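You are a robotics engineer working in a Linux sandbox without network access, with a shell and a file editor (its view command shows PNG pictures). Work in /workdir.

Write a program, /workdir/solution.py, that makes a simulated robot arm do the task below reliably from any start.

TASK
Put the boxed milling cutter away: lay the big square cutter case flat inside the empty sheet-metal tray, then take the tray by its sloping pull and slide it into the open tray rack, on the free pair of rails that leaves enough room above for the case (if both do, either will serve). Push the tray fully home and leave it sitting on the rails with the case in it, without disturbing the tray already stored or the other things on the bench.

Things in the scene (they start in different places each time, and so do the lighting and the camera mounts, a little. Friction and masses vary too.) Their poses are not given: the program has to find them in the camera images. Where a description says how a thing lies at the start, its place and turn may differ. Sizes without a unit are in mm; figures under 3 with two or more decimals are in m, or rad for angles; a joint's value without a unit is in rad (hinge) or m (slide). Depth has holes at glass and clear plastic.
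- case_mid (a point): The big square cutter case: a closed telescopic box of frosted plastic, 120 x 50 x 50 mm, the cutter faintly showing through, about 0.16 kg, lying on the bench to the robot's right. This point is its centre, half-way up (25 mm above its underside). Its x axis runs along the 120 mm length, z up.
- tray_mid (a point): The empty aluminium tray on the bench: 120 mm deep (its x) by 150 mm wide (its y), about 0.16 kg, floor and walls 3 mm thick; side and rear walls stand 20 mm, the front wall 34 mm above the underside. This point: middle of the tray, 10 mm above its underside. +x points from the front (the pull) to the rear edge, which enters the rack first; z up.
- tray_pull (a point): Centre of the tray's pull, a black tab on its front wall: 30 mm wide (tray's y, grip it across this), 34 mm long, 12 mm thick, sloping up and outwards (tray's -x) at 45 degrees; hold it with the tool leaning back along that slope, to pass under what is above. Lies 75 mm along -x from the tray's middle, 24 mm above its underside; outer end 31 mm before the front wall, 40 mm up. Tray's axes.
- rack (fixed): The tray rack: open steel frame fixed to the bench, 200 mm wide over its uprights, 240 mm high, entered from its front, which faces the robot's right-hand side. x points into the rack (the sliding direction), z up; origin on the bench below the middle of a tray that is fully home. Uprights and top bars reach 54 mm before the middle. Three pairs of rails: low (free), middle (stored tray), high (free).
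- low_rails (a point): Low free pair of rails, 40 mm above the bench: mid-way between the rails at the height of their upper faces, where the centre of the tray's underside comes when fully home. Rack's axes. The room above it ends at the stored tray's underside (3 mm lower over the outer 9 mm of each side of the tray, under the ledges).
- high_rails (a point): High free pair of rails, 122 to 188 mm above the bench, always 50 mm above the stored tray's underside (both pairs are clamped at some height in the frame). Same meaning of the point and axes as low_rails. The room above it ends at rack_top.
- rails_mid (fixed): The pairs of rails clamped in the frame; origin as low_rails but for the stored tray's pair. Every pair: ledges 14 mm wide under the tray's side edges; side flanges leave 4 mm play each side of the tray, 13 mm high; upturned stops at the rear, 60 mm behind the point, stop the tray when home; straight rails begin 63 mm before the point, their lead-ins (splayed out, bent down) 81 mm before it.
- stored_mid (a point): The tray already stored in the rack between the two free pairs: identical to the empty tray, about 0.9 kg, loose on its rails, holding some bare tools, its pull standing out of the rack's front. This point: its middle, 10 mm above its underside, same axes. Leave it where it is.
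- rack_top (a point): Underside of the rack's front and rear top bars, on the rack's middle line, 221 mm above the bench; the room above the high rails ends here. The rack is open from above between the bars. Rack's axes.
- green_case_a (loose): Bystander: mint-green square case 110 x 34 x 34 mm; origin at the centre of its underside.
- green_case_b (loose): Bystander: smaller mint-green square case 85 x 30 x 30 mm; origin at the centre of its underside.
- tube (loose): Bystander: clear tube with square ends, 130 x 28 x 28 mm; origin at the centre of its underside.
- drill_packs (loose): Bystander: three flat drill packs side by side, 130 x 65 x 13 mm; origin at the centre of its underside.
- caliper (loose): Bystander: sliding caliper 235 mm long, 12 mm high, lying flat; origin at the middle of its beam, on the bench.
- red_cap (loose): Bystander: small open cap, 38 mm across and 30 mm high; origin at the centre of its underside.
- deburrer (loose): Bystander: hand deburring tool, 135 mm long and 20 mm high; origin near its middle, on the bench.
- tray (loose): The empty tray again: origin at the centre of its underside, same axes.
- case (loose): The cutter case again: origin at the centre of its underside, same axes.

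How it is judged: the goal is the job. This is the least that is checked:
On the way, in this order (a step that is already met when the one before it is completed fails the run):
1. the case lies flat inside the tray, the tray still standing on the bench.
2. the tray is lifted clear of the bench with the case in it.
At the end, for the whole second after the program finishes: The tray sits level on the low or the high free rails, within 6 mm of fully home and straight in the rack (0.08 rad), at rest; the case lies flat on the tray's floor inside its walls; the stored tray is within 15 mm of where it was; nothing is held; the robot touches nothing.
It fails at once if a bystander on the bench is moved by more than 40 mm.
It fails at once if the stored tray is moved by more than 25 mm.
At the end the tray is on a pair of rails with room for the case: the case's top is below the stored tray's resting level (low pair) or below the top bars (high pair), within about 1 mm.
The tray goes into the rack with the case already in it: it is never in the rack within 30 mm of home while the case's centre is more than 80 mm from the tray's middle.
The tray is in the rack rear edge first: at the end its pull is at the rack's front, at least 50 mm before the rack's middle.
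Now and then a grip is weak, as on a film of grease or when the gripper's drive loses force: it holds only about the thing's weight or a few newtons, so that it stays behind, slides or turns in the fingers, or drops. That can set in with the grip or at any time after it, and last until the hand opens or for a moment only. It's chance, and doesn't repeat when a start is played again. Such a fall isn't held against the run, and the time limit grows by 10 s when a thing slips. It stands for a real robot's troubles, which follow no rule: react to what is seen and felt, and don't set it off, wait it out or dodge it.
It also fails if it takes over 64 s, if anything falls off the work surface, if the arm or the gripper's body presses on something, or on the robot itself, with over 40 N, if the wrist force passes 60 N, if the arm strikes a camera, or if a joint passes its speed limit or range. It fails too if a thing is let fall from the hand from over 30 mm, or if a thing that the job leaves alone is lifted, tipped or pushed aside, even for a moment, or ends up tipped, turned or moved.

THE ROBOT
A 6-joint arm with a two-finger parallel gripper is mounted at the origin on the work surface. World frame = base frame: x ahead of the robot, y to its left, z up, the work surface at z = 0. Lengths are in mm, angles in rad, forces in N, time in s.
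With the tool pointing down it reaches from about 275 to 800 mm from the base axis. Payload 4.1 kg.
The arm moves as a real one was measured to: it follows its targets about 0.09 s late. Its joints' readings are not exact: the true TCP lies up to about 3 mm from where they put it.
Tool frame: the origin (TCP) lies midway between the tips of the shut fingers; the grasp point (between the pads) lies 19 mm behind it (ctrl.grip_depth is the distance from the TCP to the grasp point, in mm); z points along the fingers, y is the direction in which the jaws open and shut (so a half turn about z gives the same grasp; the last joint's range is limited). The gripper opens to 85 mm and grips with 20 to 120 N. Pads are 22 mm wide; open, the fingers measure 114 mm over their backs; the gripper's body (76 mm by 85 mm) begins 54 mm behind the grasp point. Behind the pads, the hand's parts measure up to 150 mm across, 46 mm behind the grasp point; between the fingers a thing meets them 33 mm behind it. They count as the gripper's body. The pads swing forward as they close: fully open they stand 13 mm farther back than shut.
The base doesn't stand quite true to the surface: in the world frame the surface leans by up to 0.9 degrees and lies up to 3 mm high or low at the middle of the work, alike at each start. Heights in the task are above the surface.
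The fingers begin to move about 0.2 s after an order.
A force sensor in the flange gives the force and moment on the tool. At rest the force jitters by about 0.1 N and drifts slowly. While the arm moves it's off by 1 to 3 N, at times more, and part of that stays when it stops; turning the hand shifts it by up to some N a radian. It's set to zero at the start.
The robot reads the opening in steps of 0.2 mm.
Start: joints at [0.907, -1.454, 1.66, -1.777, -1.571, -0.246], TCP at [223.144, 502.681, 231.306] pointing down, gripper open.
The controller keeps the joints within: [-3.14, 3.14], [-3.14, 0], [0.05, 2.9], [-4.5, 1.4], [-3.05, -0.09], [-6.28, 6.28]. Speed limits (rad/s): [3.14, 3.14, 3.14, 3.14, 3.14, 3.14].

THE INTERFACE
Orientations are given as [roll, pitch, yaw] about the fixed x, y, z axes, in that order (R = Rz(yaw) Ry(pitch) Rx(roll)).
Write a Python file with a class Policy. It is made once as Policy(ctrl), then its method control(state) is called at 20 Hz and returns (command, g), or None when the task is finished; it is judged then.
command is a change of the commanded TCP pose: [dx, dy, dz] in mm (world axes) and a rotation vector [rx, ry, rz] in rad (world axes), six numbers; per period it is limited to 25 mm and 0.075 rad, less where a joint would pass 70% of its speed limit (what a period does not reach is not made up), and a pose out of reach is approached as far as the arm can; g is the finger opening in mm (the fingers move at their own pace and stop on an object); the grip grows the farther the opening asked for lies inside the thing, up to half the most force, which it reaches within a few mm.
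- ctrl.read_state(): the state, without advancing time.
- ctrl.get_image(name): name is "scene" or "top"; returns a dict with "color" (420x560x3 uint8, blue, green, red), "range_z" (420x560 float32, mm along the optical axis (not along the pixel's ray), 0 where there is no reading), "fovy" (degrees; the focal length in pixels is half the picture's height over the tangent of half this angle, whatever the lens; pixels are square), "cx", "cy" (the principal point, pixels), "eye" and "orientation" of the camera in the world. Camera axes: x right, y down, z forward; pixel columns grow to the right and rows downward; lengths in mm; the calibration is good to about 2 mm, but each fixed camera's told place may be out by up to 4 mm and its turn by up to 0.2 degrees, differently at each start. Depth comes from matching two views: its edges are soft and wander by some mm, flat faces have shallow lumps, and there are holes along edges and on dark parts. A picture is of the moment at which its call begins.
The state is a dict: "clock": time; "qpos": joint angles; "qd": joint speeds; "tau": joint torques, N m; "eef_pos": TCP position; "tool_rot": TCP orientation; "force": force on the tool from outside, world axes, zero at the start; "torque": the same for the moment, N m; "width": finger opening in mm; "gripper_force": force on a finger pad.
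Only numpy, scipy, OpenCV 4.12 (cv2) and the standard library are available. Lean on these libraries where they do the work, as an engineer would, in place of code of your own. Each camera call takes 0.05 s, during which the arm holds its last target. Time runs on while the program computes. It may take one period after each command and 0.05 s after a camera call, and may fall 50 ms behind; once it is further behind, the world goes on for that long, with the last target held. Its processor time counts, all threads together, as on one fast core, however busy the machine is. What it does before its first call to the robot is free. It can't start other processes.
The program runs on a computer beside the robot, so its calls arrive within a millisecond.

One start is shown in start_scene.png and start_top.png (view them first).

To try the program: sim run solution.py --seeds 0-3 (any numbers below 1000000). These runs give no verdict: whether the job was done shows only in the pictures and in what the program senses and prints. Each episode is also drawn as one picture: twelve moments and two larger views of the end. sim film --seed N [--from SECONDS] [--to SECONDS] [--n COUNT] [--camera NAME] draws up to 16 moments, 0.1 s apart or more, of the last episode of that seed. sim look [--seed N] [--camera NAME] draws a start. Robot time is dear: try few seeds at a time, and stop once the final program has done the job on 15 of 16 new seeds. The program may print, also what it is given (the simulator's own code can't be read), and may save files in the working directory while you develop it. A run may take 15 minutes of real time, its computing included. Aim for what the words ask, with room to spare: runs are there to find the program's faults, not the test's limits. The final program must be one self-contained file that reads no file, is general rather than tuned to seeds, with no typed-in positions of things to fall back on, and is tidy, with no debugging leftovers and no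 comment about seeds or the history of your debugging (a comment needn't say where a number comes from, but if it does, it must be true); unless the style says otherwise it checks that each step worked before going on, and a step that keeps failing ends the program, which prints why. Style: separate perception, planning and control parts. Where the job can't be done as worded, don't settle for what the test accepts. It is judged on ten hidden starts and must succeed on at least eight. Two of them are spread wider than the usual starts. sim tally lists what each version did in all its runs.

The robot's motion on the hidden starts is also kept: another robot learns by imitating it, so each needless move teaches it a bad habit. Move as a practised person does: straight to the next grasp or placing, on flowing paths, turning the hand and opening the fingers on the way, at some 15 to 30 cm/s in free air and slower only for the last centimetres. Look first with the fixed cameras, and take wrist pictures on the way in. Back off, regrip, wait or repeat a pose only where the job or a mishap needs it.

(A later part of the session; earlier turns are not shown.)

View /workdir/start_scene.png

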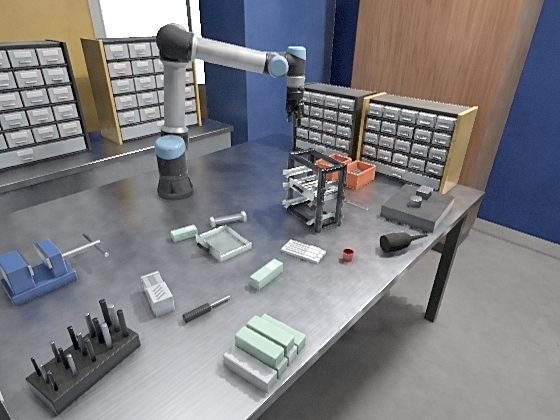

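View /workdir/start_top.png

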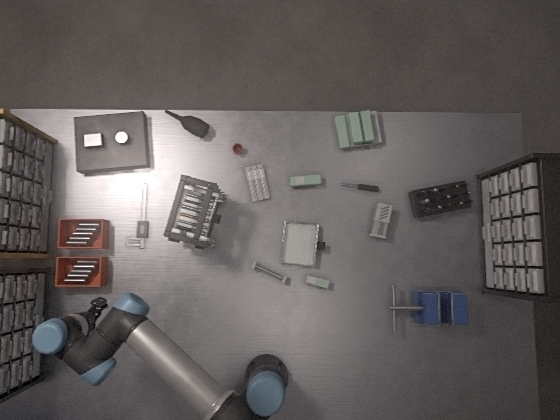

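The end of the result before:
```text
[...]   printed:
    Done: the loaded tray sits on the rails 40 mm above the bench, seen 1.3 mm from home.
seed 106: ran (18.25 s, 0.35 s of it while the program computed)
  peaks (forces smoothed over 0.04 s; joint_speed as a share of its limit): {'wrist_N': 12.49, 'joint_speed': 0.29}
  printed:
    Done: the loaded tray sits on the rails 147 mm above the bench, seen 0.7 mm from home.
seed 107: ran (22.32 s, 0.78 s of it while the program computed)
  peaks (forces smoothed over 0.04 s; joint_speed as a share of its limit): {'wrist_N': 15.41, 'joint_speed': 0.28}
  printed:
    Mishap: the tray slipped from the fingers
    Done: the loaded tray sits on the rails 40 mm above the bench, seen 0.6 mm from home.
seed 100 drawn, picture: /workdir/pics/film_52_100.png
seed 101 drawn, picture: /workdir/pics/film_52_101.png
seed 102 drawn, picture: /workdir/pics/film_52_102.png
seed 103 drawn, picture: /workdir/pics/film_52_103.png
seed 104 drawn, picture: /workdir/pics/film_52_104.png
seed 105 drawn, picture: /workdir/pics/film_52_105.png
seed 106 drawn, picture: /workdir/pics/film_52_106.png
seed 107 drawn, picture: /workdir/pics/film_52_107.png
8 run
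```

```bash
cd /workdir; cat > cmp.py <<'E'
import sys,glob,subprocess,cv2,numpy as np,re
rows=[]
for s in sys.argv[1:]:
    f=sorted(glob.glob(f'pics/film_*_{s}.png'),key=lambda p:int(p.split('_')[1]))[-1]; im=cv2.imread(f)
    o=subprocess.run(['sim','look','--seed',s,'--camera','top'],capture_output=True,text=True).stdout
    a=cv2.resize(cv2.imread(re.search(r'/\S+png',o).group()),(600,450)); b=im[675:,:600]
    c=np.s_[120:340,130:440]; g=lambda x:cv2.cvtColor(x,cv2.COLOR_BGR2GRAY)
    ov=np.dstack([g(a),g(b),g(b)])
    sc=im[675:,600:][130:330,250:450]
    rows.append(np.hstack([cv2.resize(ov[c],(620,440)),cv2.resize(sc,(440,440),interpolation=cv2.INTER_CUBIC)])); cv2.putText(rows[-1],s,(5,25),0,.9,(0,255,255),2)
if len(rows)%2: rows.append(rows[0]*0)
cv2.imwrite('v.png',np.vstack([np.hstack(rows[i:i+2]) for i in range(0,len(rows),2)]))
E
python3 cmp.py 100 101 102 103 104 105 106 107
```

View /workdir/v.png

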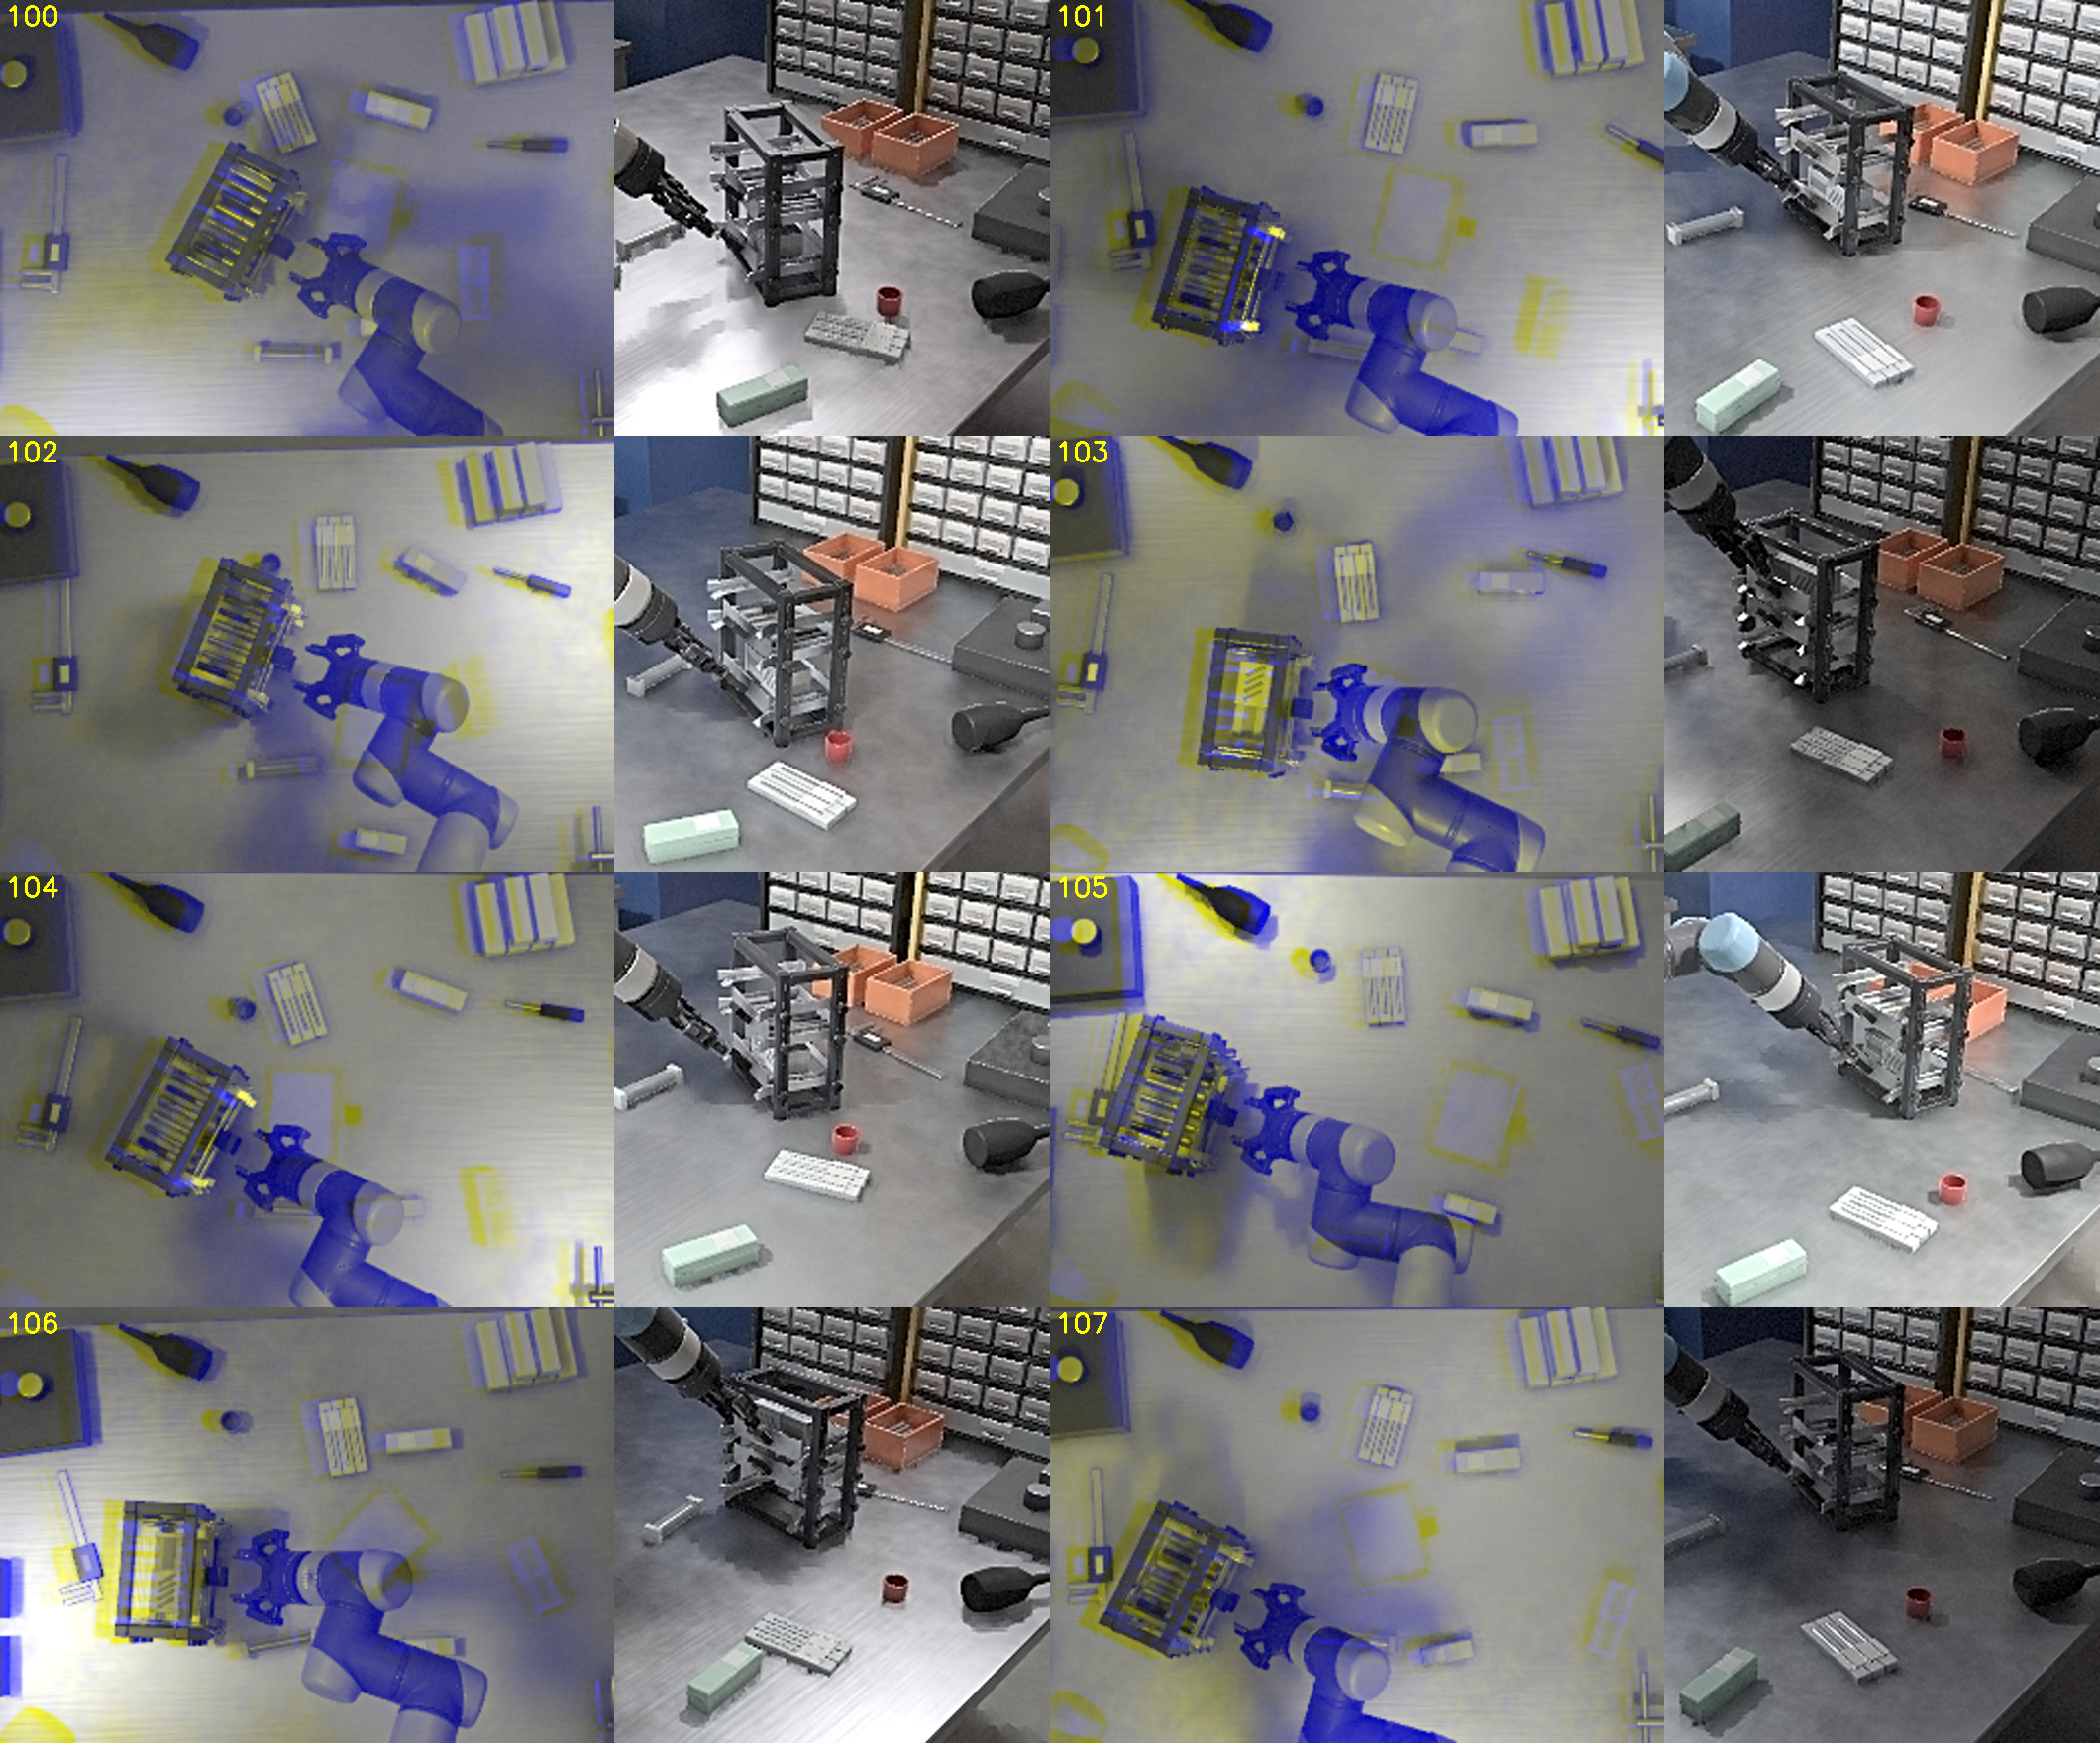

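```bash
cd /workdir; sim run solution.py --seeds 108-115 | grep -v drawn; python3 - <<'E'
t=open('cmp.py').read()
t=t.replace("    ov=","    e=lambda x:cv2.Laplacian(cv2.GaussianBlur(g(x).astype(np.float32),(0,0),1),-1)[60:300]\n    (dx,dy),_=cv2.phaseCorrelate(e(a),e(b)); a=cv2.warpAffine(a,np.float32([[1,0,dx],[0,1,dy]]),(600,450))\n    ov=")
open('cmp.py','w').write(t)
E
python3 cmp.py 108 109 110 111 112 113 114 115; cp v.png v2.png; python3 cmp.py 100 101 102 103 104 105 106 107;  sim film --seed 107 --from 10 --to 17 --n 12 --camera scene
```

View /workdir/v2.png

View /workdir/v.png

```text
seed 108: ran (16.77 s, 0.47 s of it while the program computed)
  peaks (forces smoothed over 0.04 s; joint_speed as a share of its limit): {'wrist_N': 11.69, 'joint_speed': 0.23}
  printed:
    Done: the loaded tray sits on the rails 156 mm above the bench, seen 0.5 mm from home.
seed 109: ran (18.12 s, 0.28 s of it while the program computed)
  peaks (forces smoothed over 0.04 s; joint_speed as a share of its limit): {'wrist_N': 10.33, 'joint_speed': 0.25}
  printed:
    Done: the loaded tray sits on the rails 132 mm above the bench, seen 1.1 mm from home.
seed 110: ran (16.36 s, 0.21 s of it while the program computed)
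  peaks (forces smoothed over 0.04 s; joint_speed as a share of its limit): {'wrist_N': 14.45, 'joint_speed': 0.3}
  printed:
    Done: the loaded tray sits on the rails 127 mm above the bench, seen 0.3 mm from home.
seed 111: ran (16.16 s, 0.36 s of it while the program computed)
  peaks (forces smoothed over 0.04 s; joint_speed as a share of its limit): {'wrist_N': 17.3, 'joint_speed': 0.23}
  printed:
    Done: the loaded tray sits on the rails 40 mm above the bench, seen 0.1 mm from home.
seed 112: ran (18.17 s, 0.33 s of it while the program computed)
  peaks (forces smoothed over 0.04 s; joint_speed as a share of its limit): {'wrist_N': 32.2, 'joint_speed': 0.31}
  printed:
    Done: the loaded tray sits on the rails 40 mm above the bench, seen 0.6 mm from home.
seed 113: ran (17.2 s, 0.25 s of it while the program computed)
  peaks (forces smoothed over 0.04 s; joint_speed as a share of its limit): {'wrist_N': 22.57, 'joint_speed': 0.3}
  printed:
    Done: the loaded tray sits on the rails 40 mm above the bench, seen 1.2 mm from home.
seed 114: ran (17.09 s, 0.34 s of it while the program computed)
  peaks (forces smoothed over 0.04 s; joint_speed as a share of its limit): {'wrist_N': 10.13, 'joint_speed': 0.25}
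  printed:
    Done: the loaded tray sits on the rails 151 mm above the bench, seen 2.1 mm from home.
seed 115: ran (16.58 s, 0.23 s of it while the program computed)
  peaks (forces smoothed over 0.04 s; joint_speed as a share of its limit): {'wrist_N': 15.43, 'joint_speed': 0.23}
  printed:
    Done: the loaded tray sits on the rails 40 mm above the bench, seen 1.4 mm from home.
8 run
picture: /workdir/pics/part_2_107.png
```

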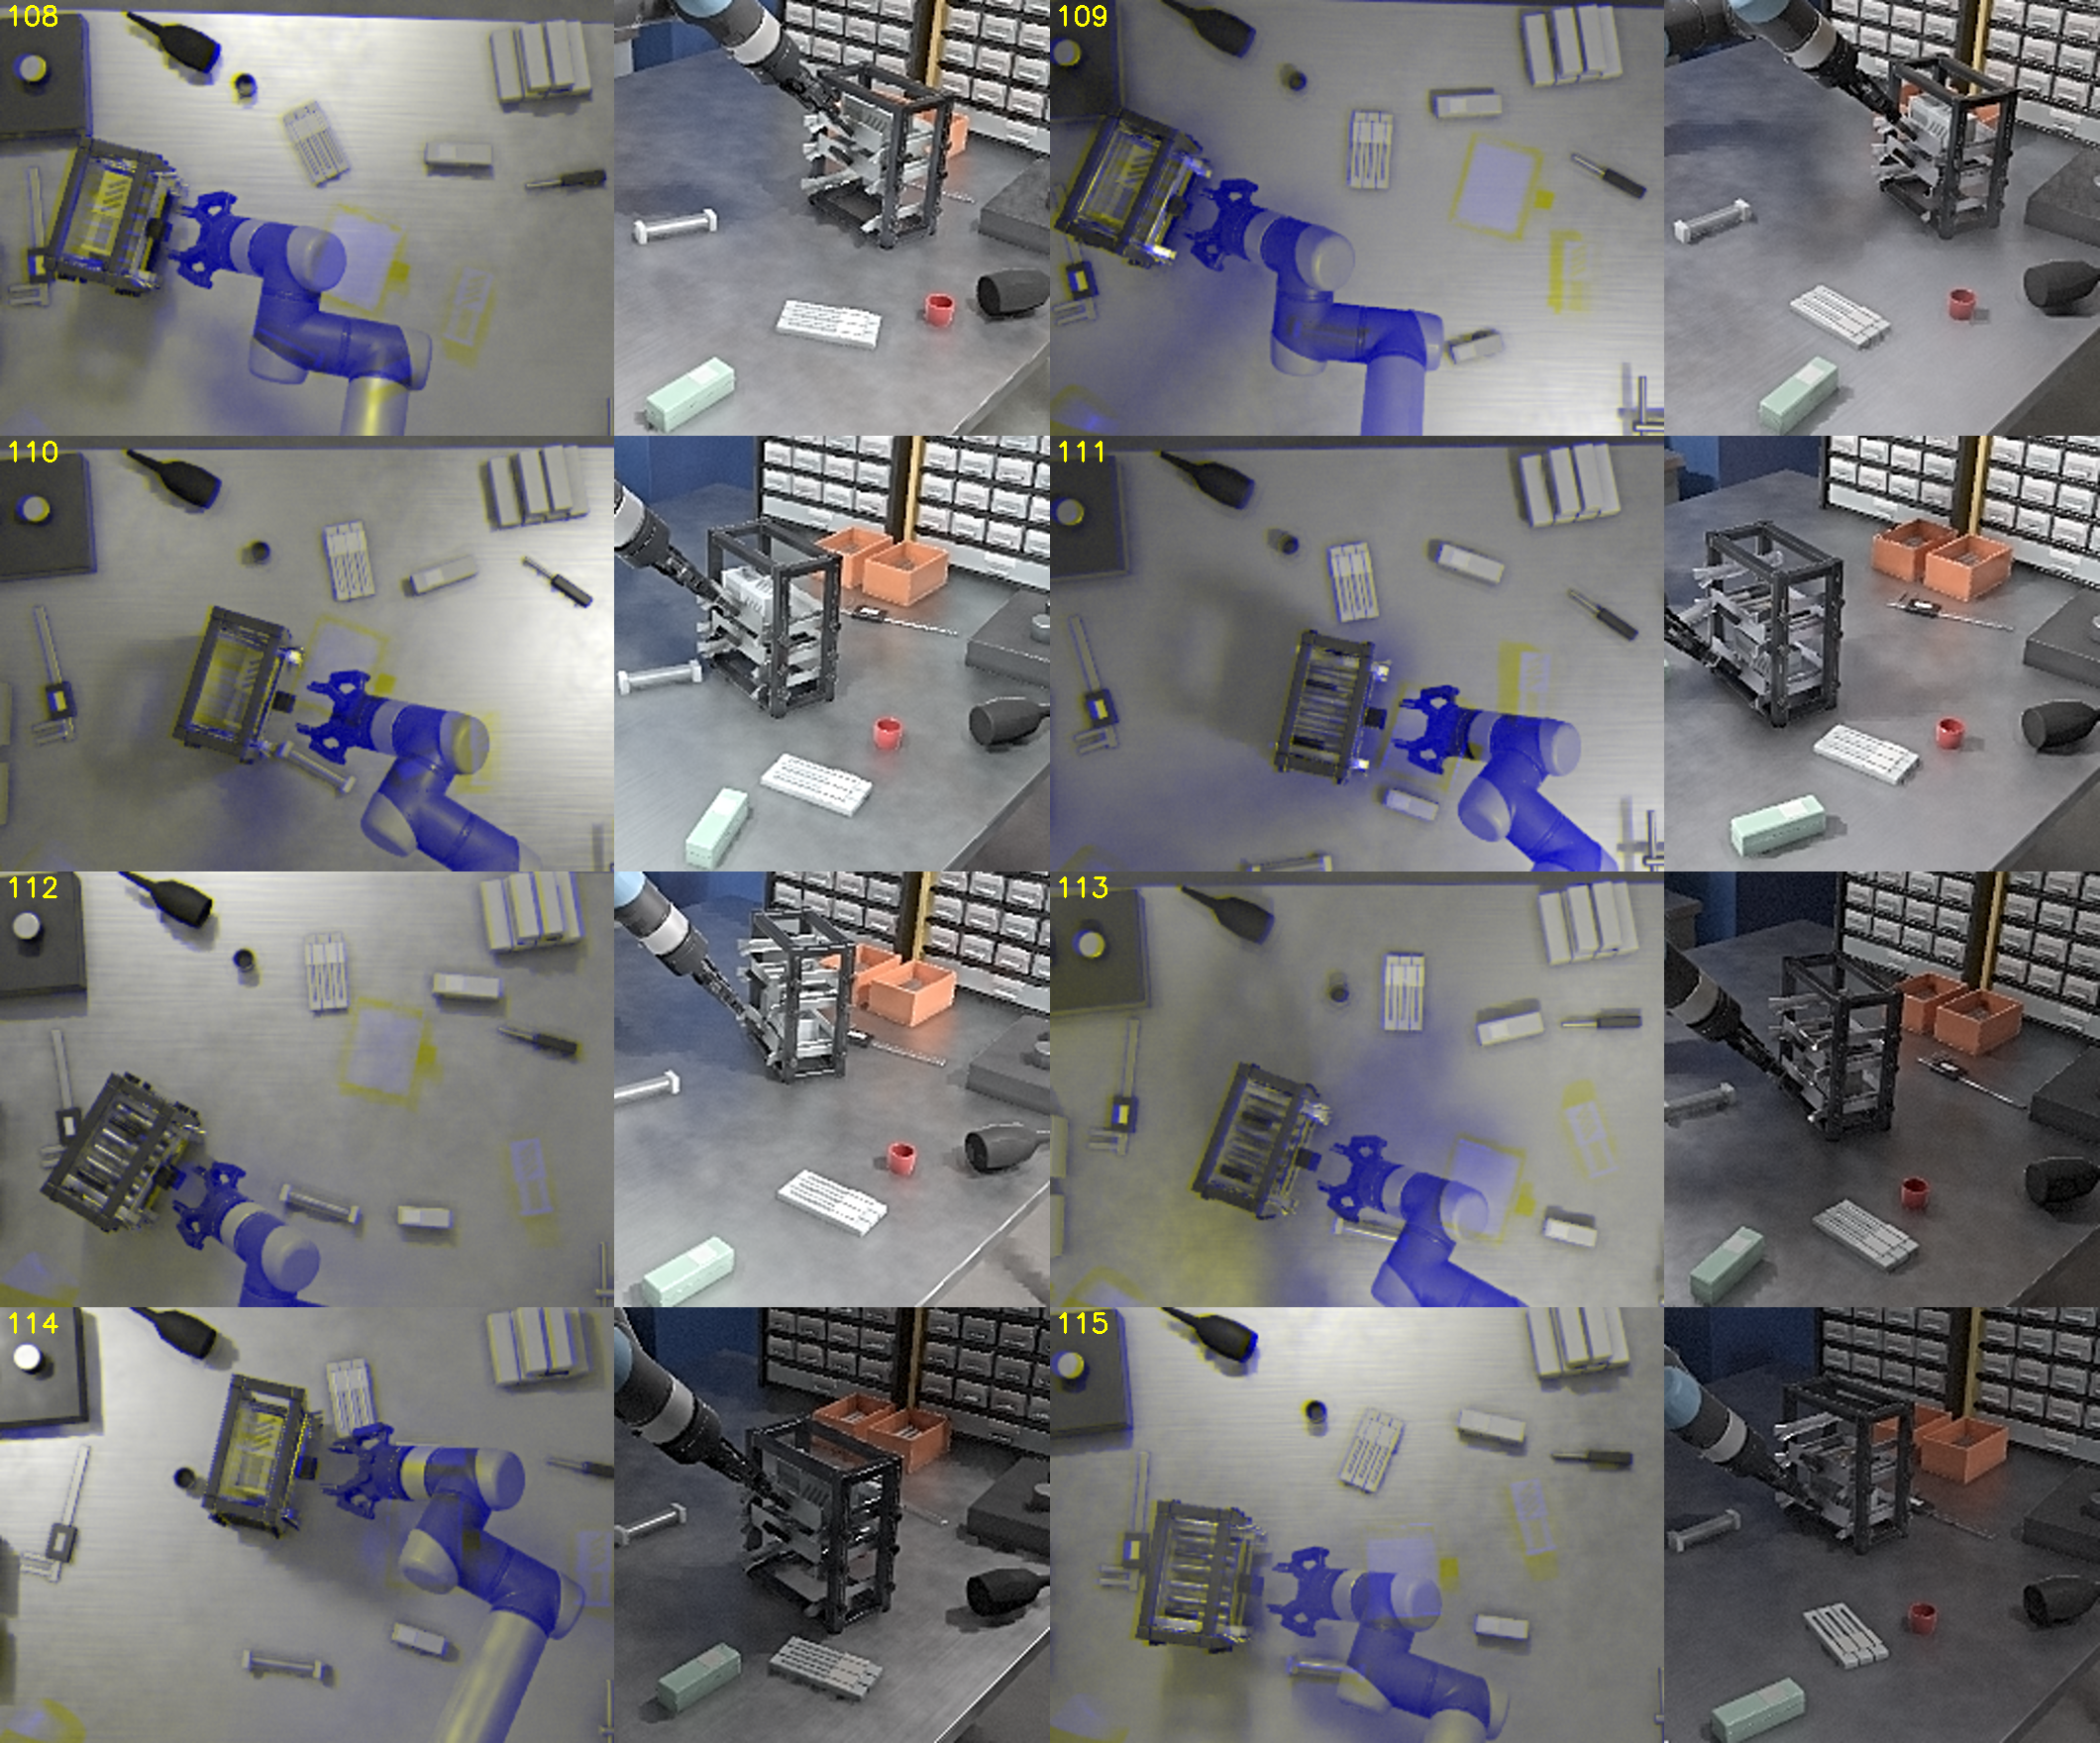

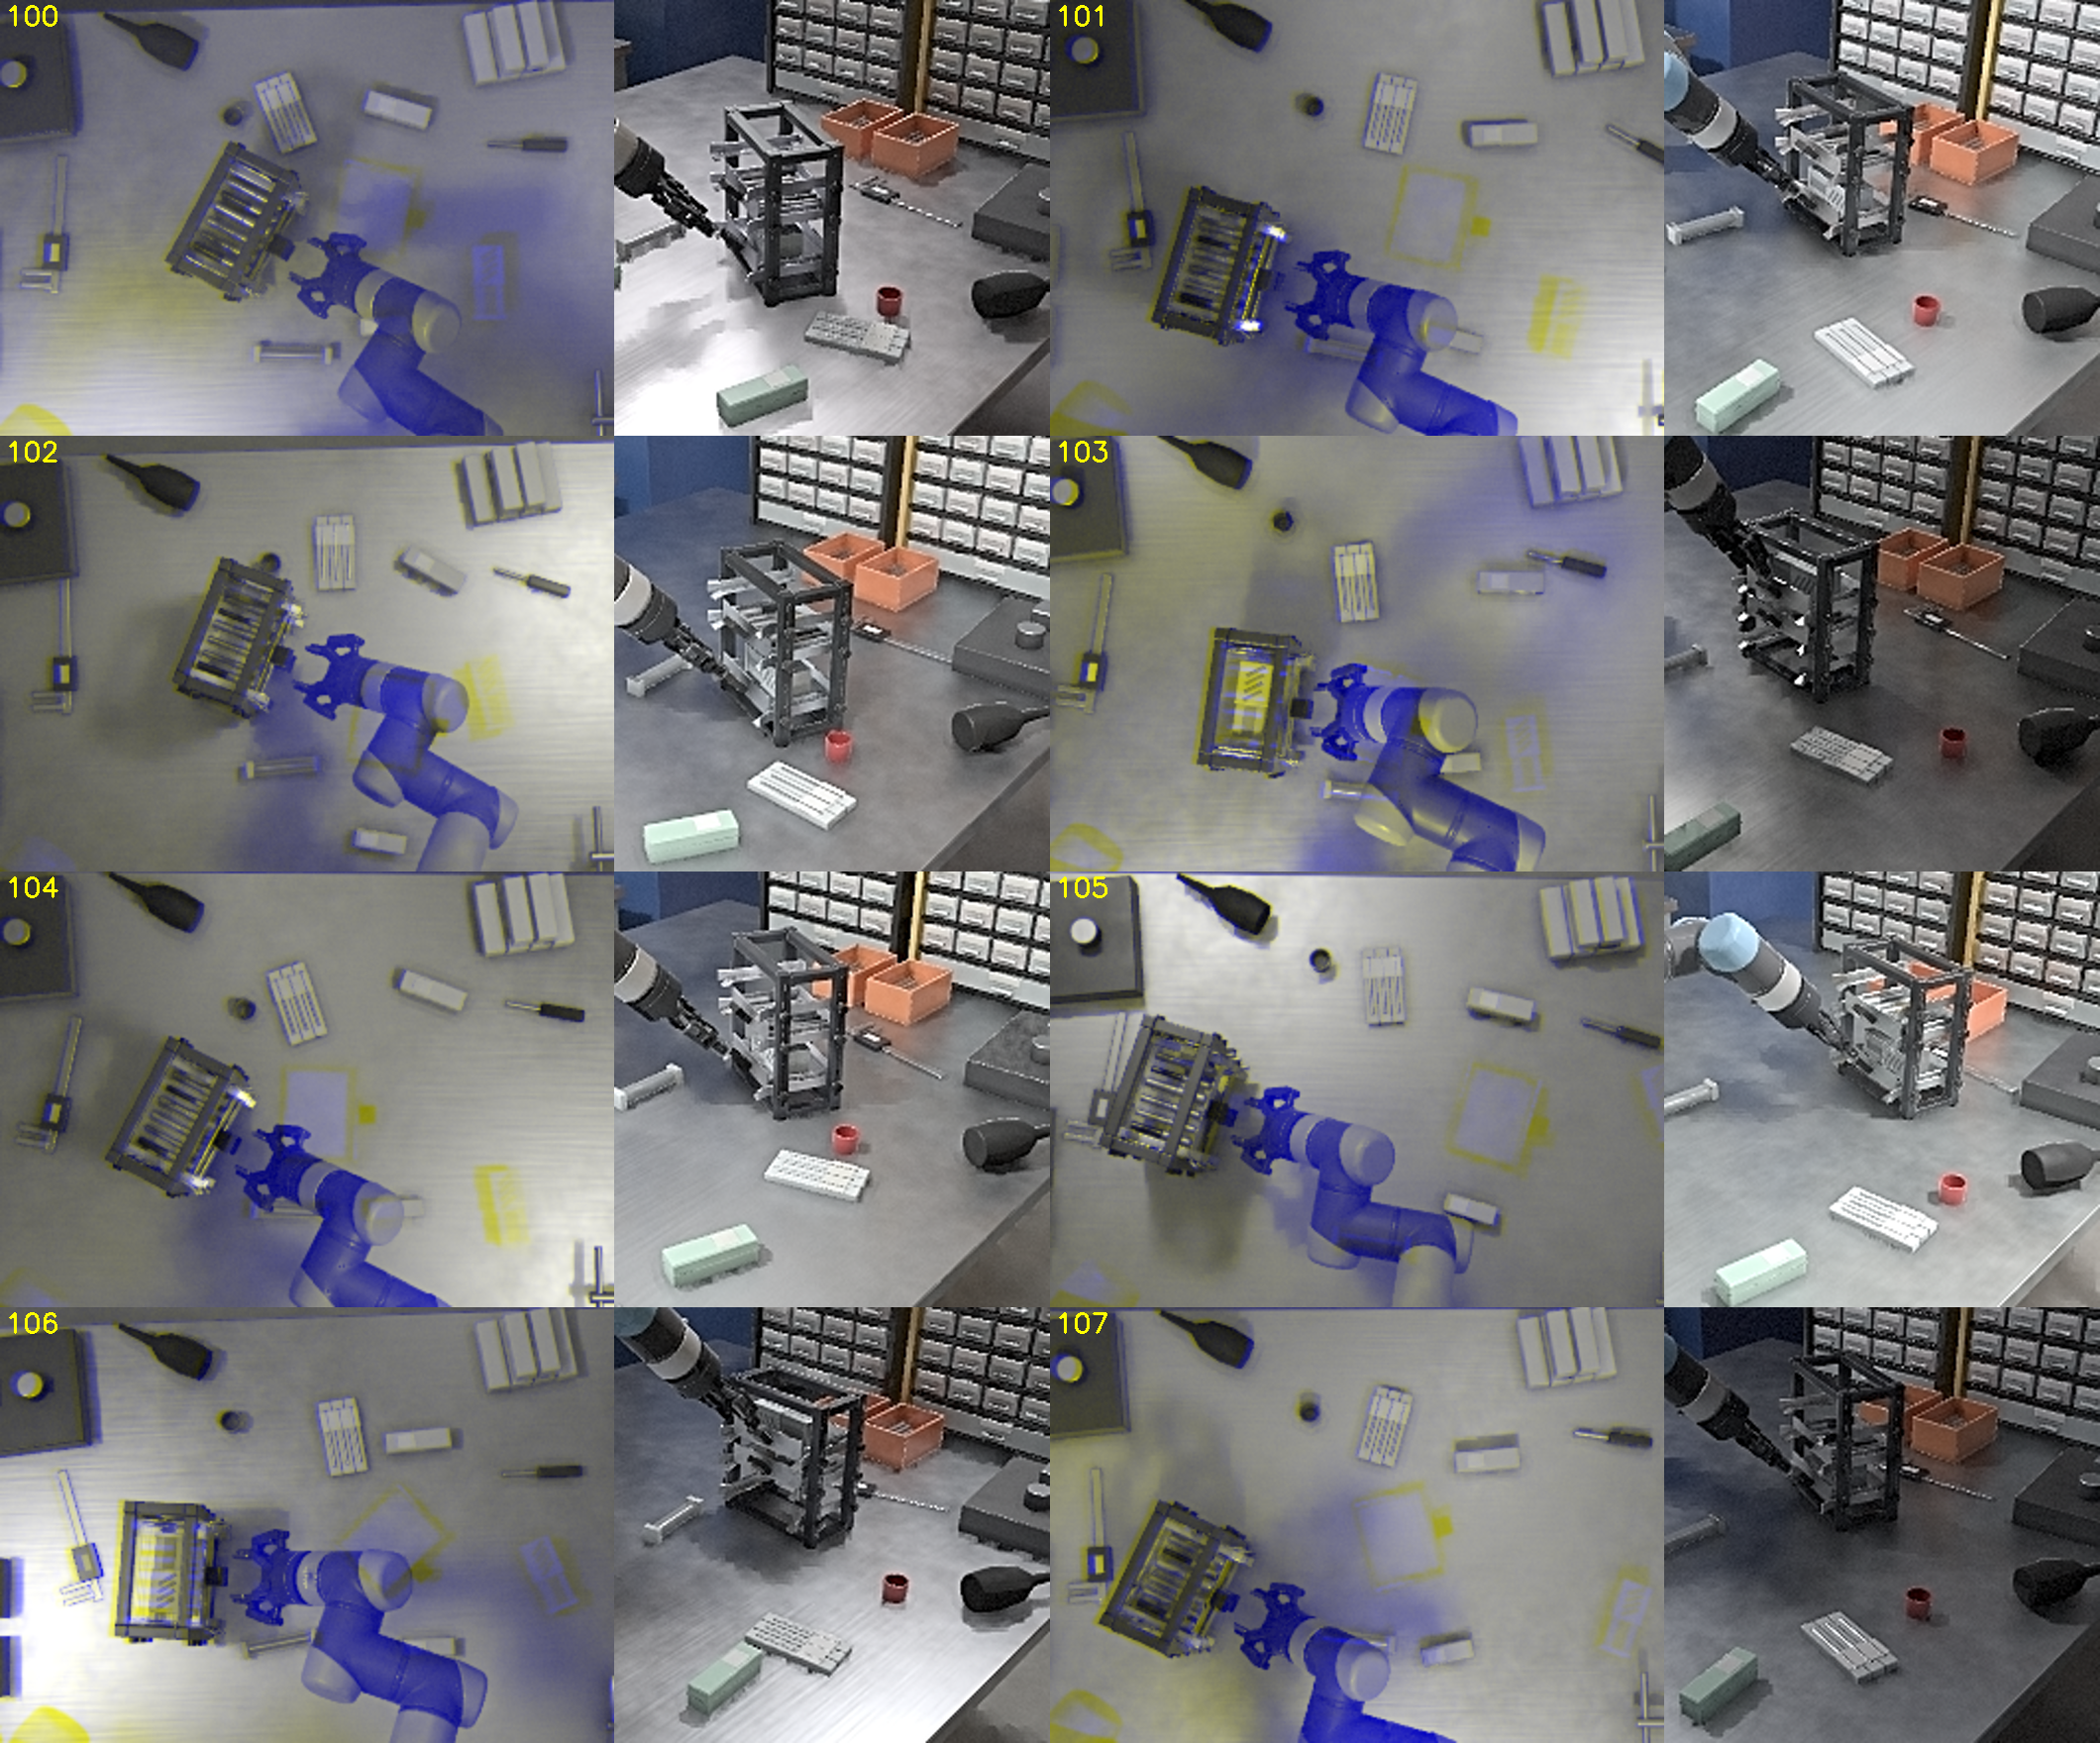

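View /workdir/pics/part_2_107.png

```bash
cd /workdir; sim tally | tail -30; grep -nE "seed|open\(['\"]|pickle|note" solution.py; wc -l solution.py
```

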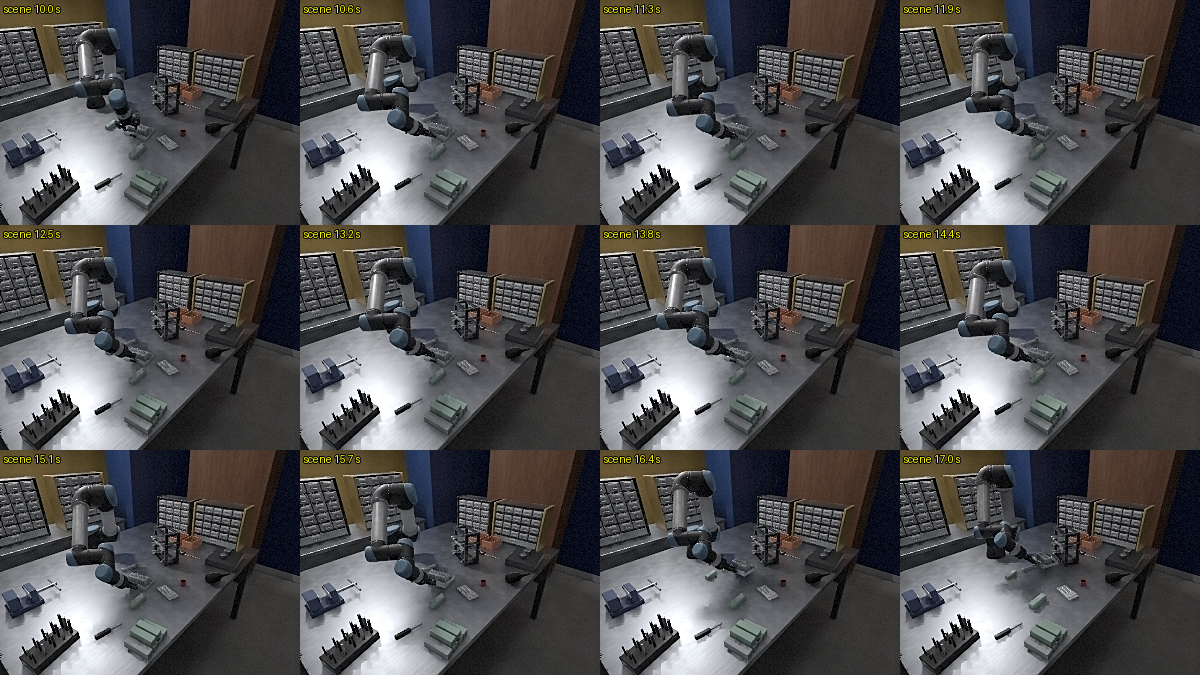

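```text
version 1, grab.py: 2 runs, on seeds 0-1; peak wrist force 0 N, highest fall 0 mm, largest shift of a thing to be left alone 0 mm
version 2, grab.py: 22 runs, on seeds 2-23; peak wrist force 0 N, highest fall 0 mm, largest shift of a thing to be left alone 0 mm
version 3, dev.py: 1 runs, on seeds 0; peak wrist force 13 N, highest fall 0 mm, largest shift of a thing to be left alone 0 mm
version 4, dev.py: 4 runs, on seeds 10-13; peak wrist force 31 N, highest fall 0 mm, largest shift of a thing to be left alone 3 mm
version 5, dev.py: 6 runs, on seeds 10-11,14-17; peak wrist force 54 N, highest fall 63 mm, largest shift of a thing to be left alone 11 mm
version 6, dev.py: 1 runs, on seeds 11; peak wrist force 12 N, highest fall 0 mm, largest shift of a thing to be left alone 0 mm
version 7, dev.py: 4 runs, on seeds 14-17; peak wrist force 16 N, highest fall 47 mm, largest shift of a thing to be left alone 0 mm
version 8, dev.py: 4 runs, on seeds 3-6; peak wrist force 62 N, highest fall 51 mm, largest shift of a thing to be left alone 71 mm
version 9, solution.py as it stands: 16 runs, on seeds 100-115; peak wrist force 32 N, highest fall 0 mm, largest shift of a thing to be left alone 0 mm
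1115 solution.py
```

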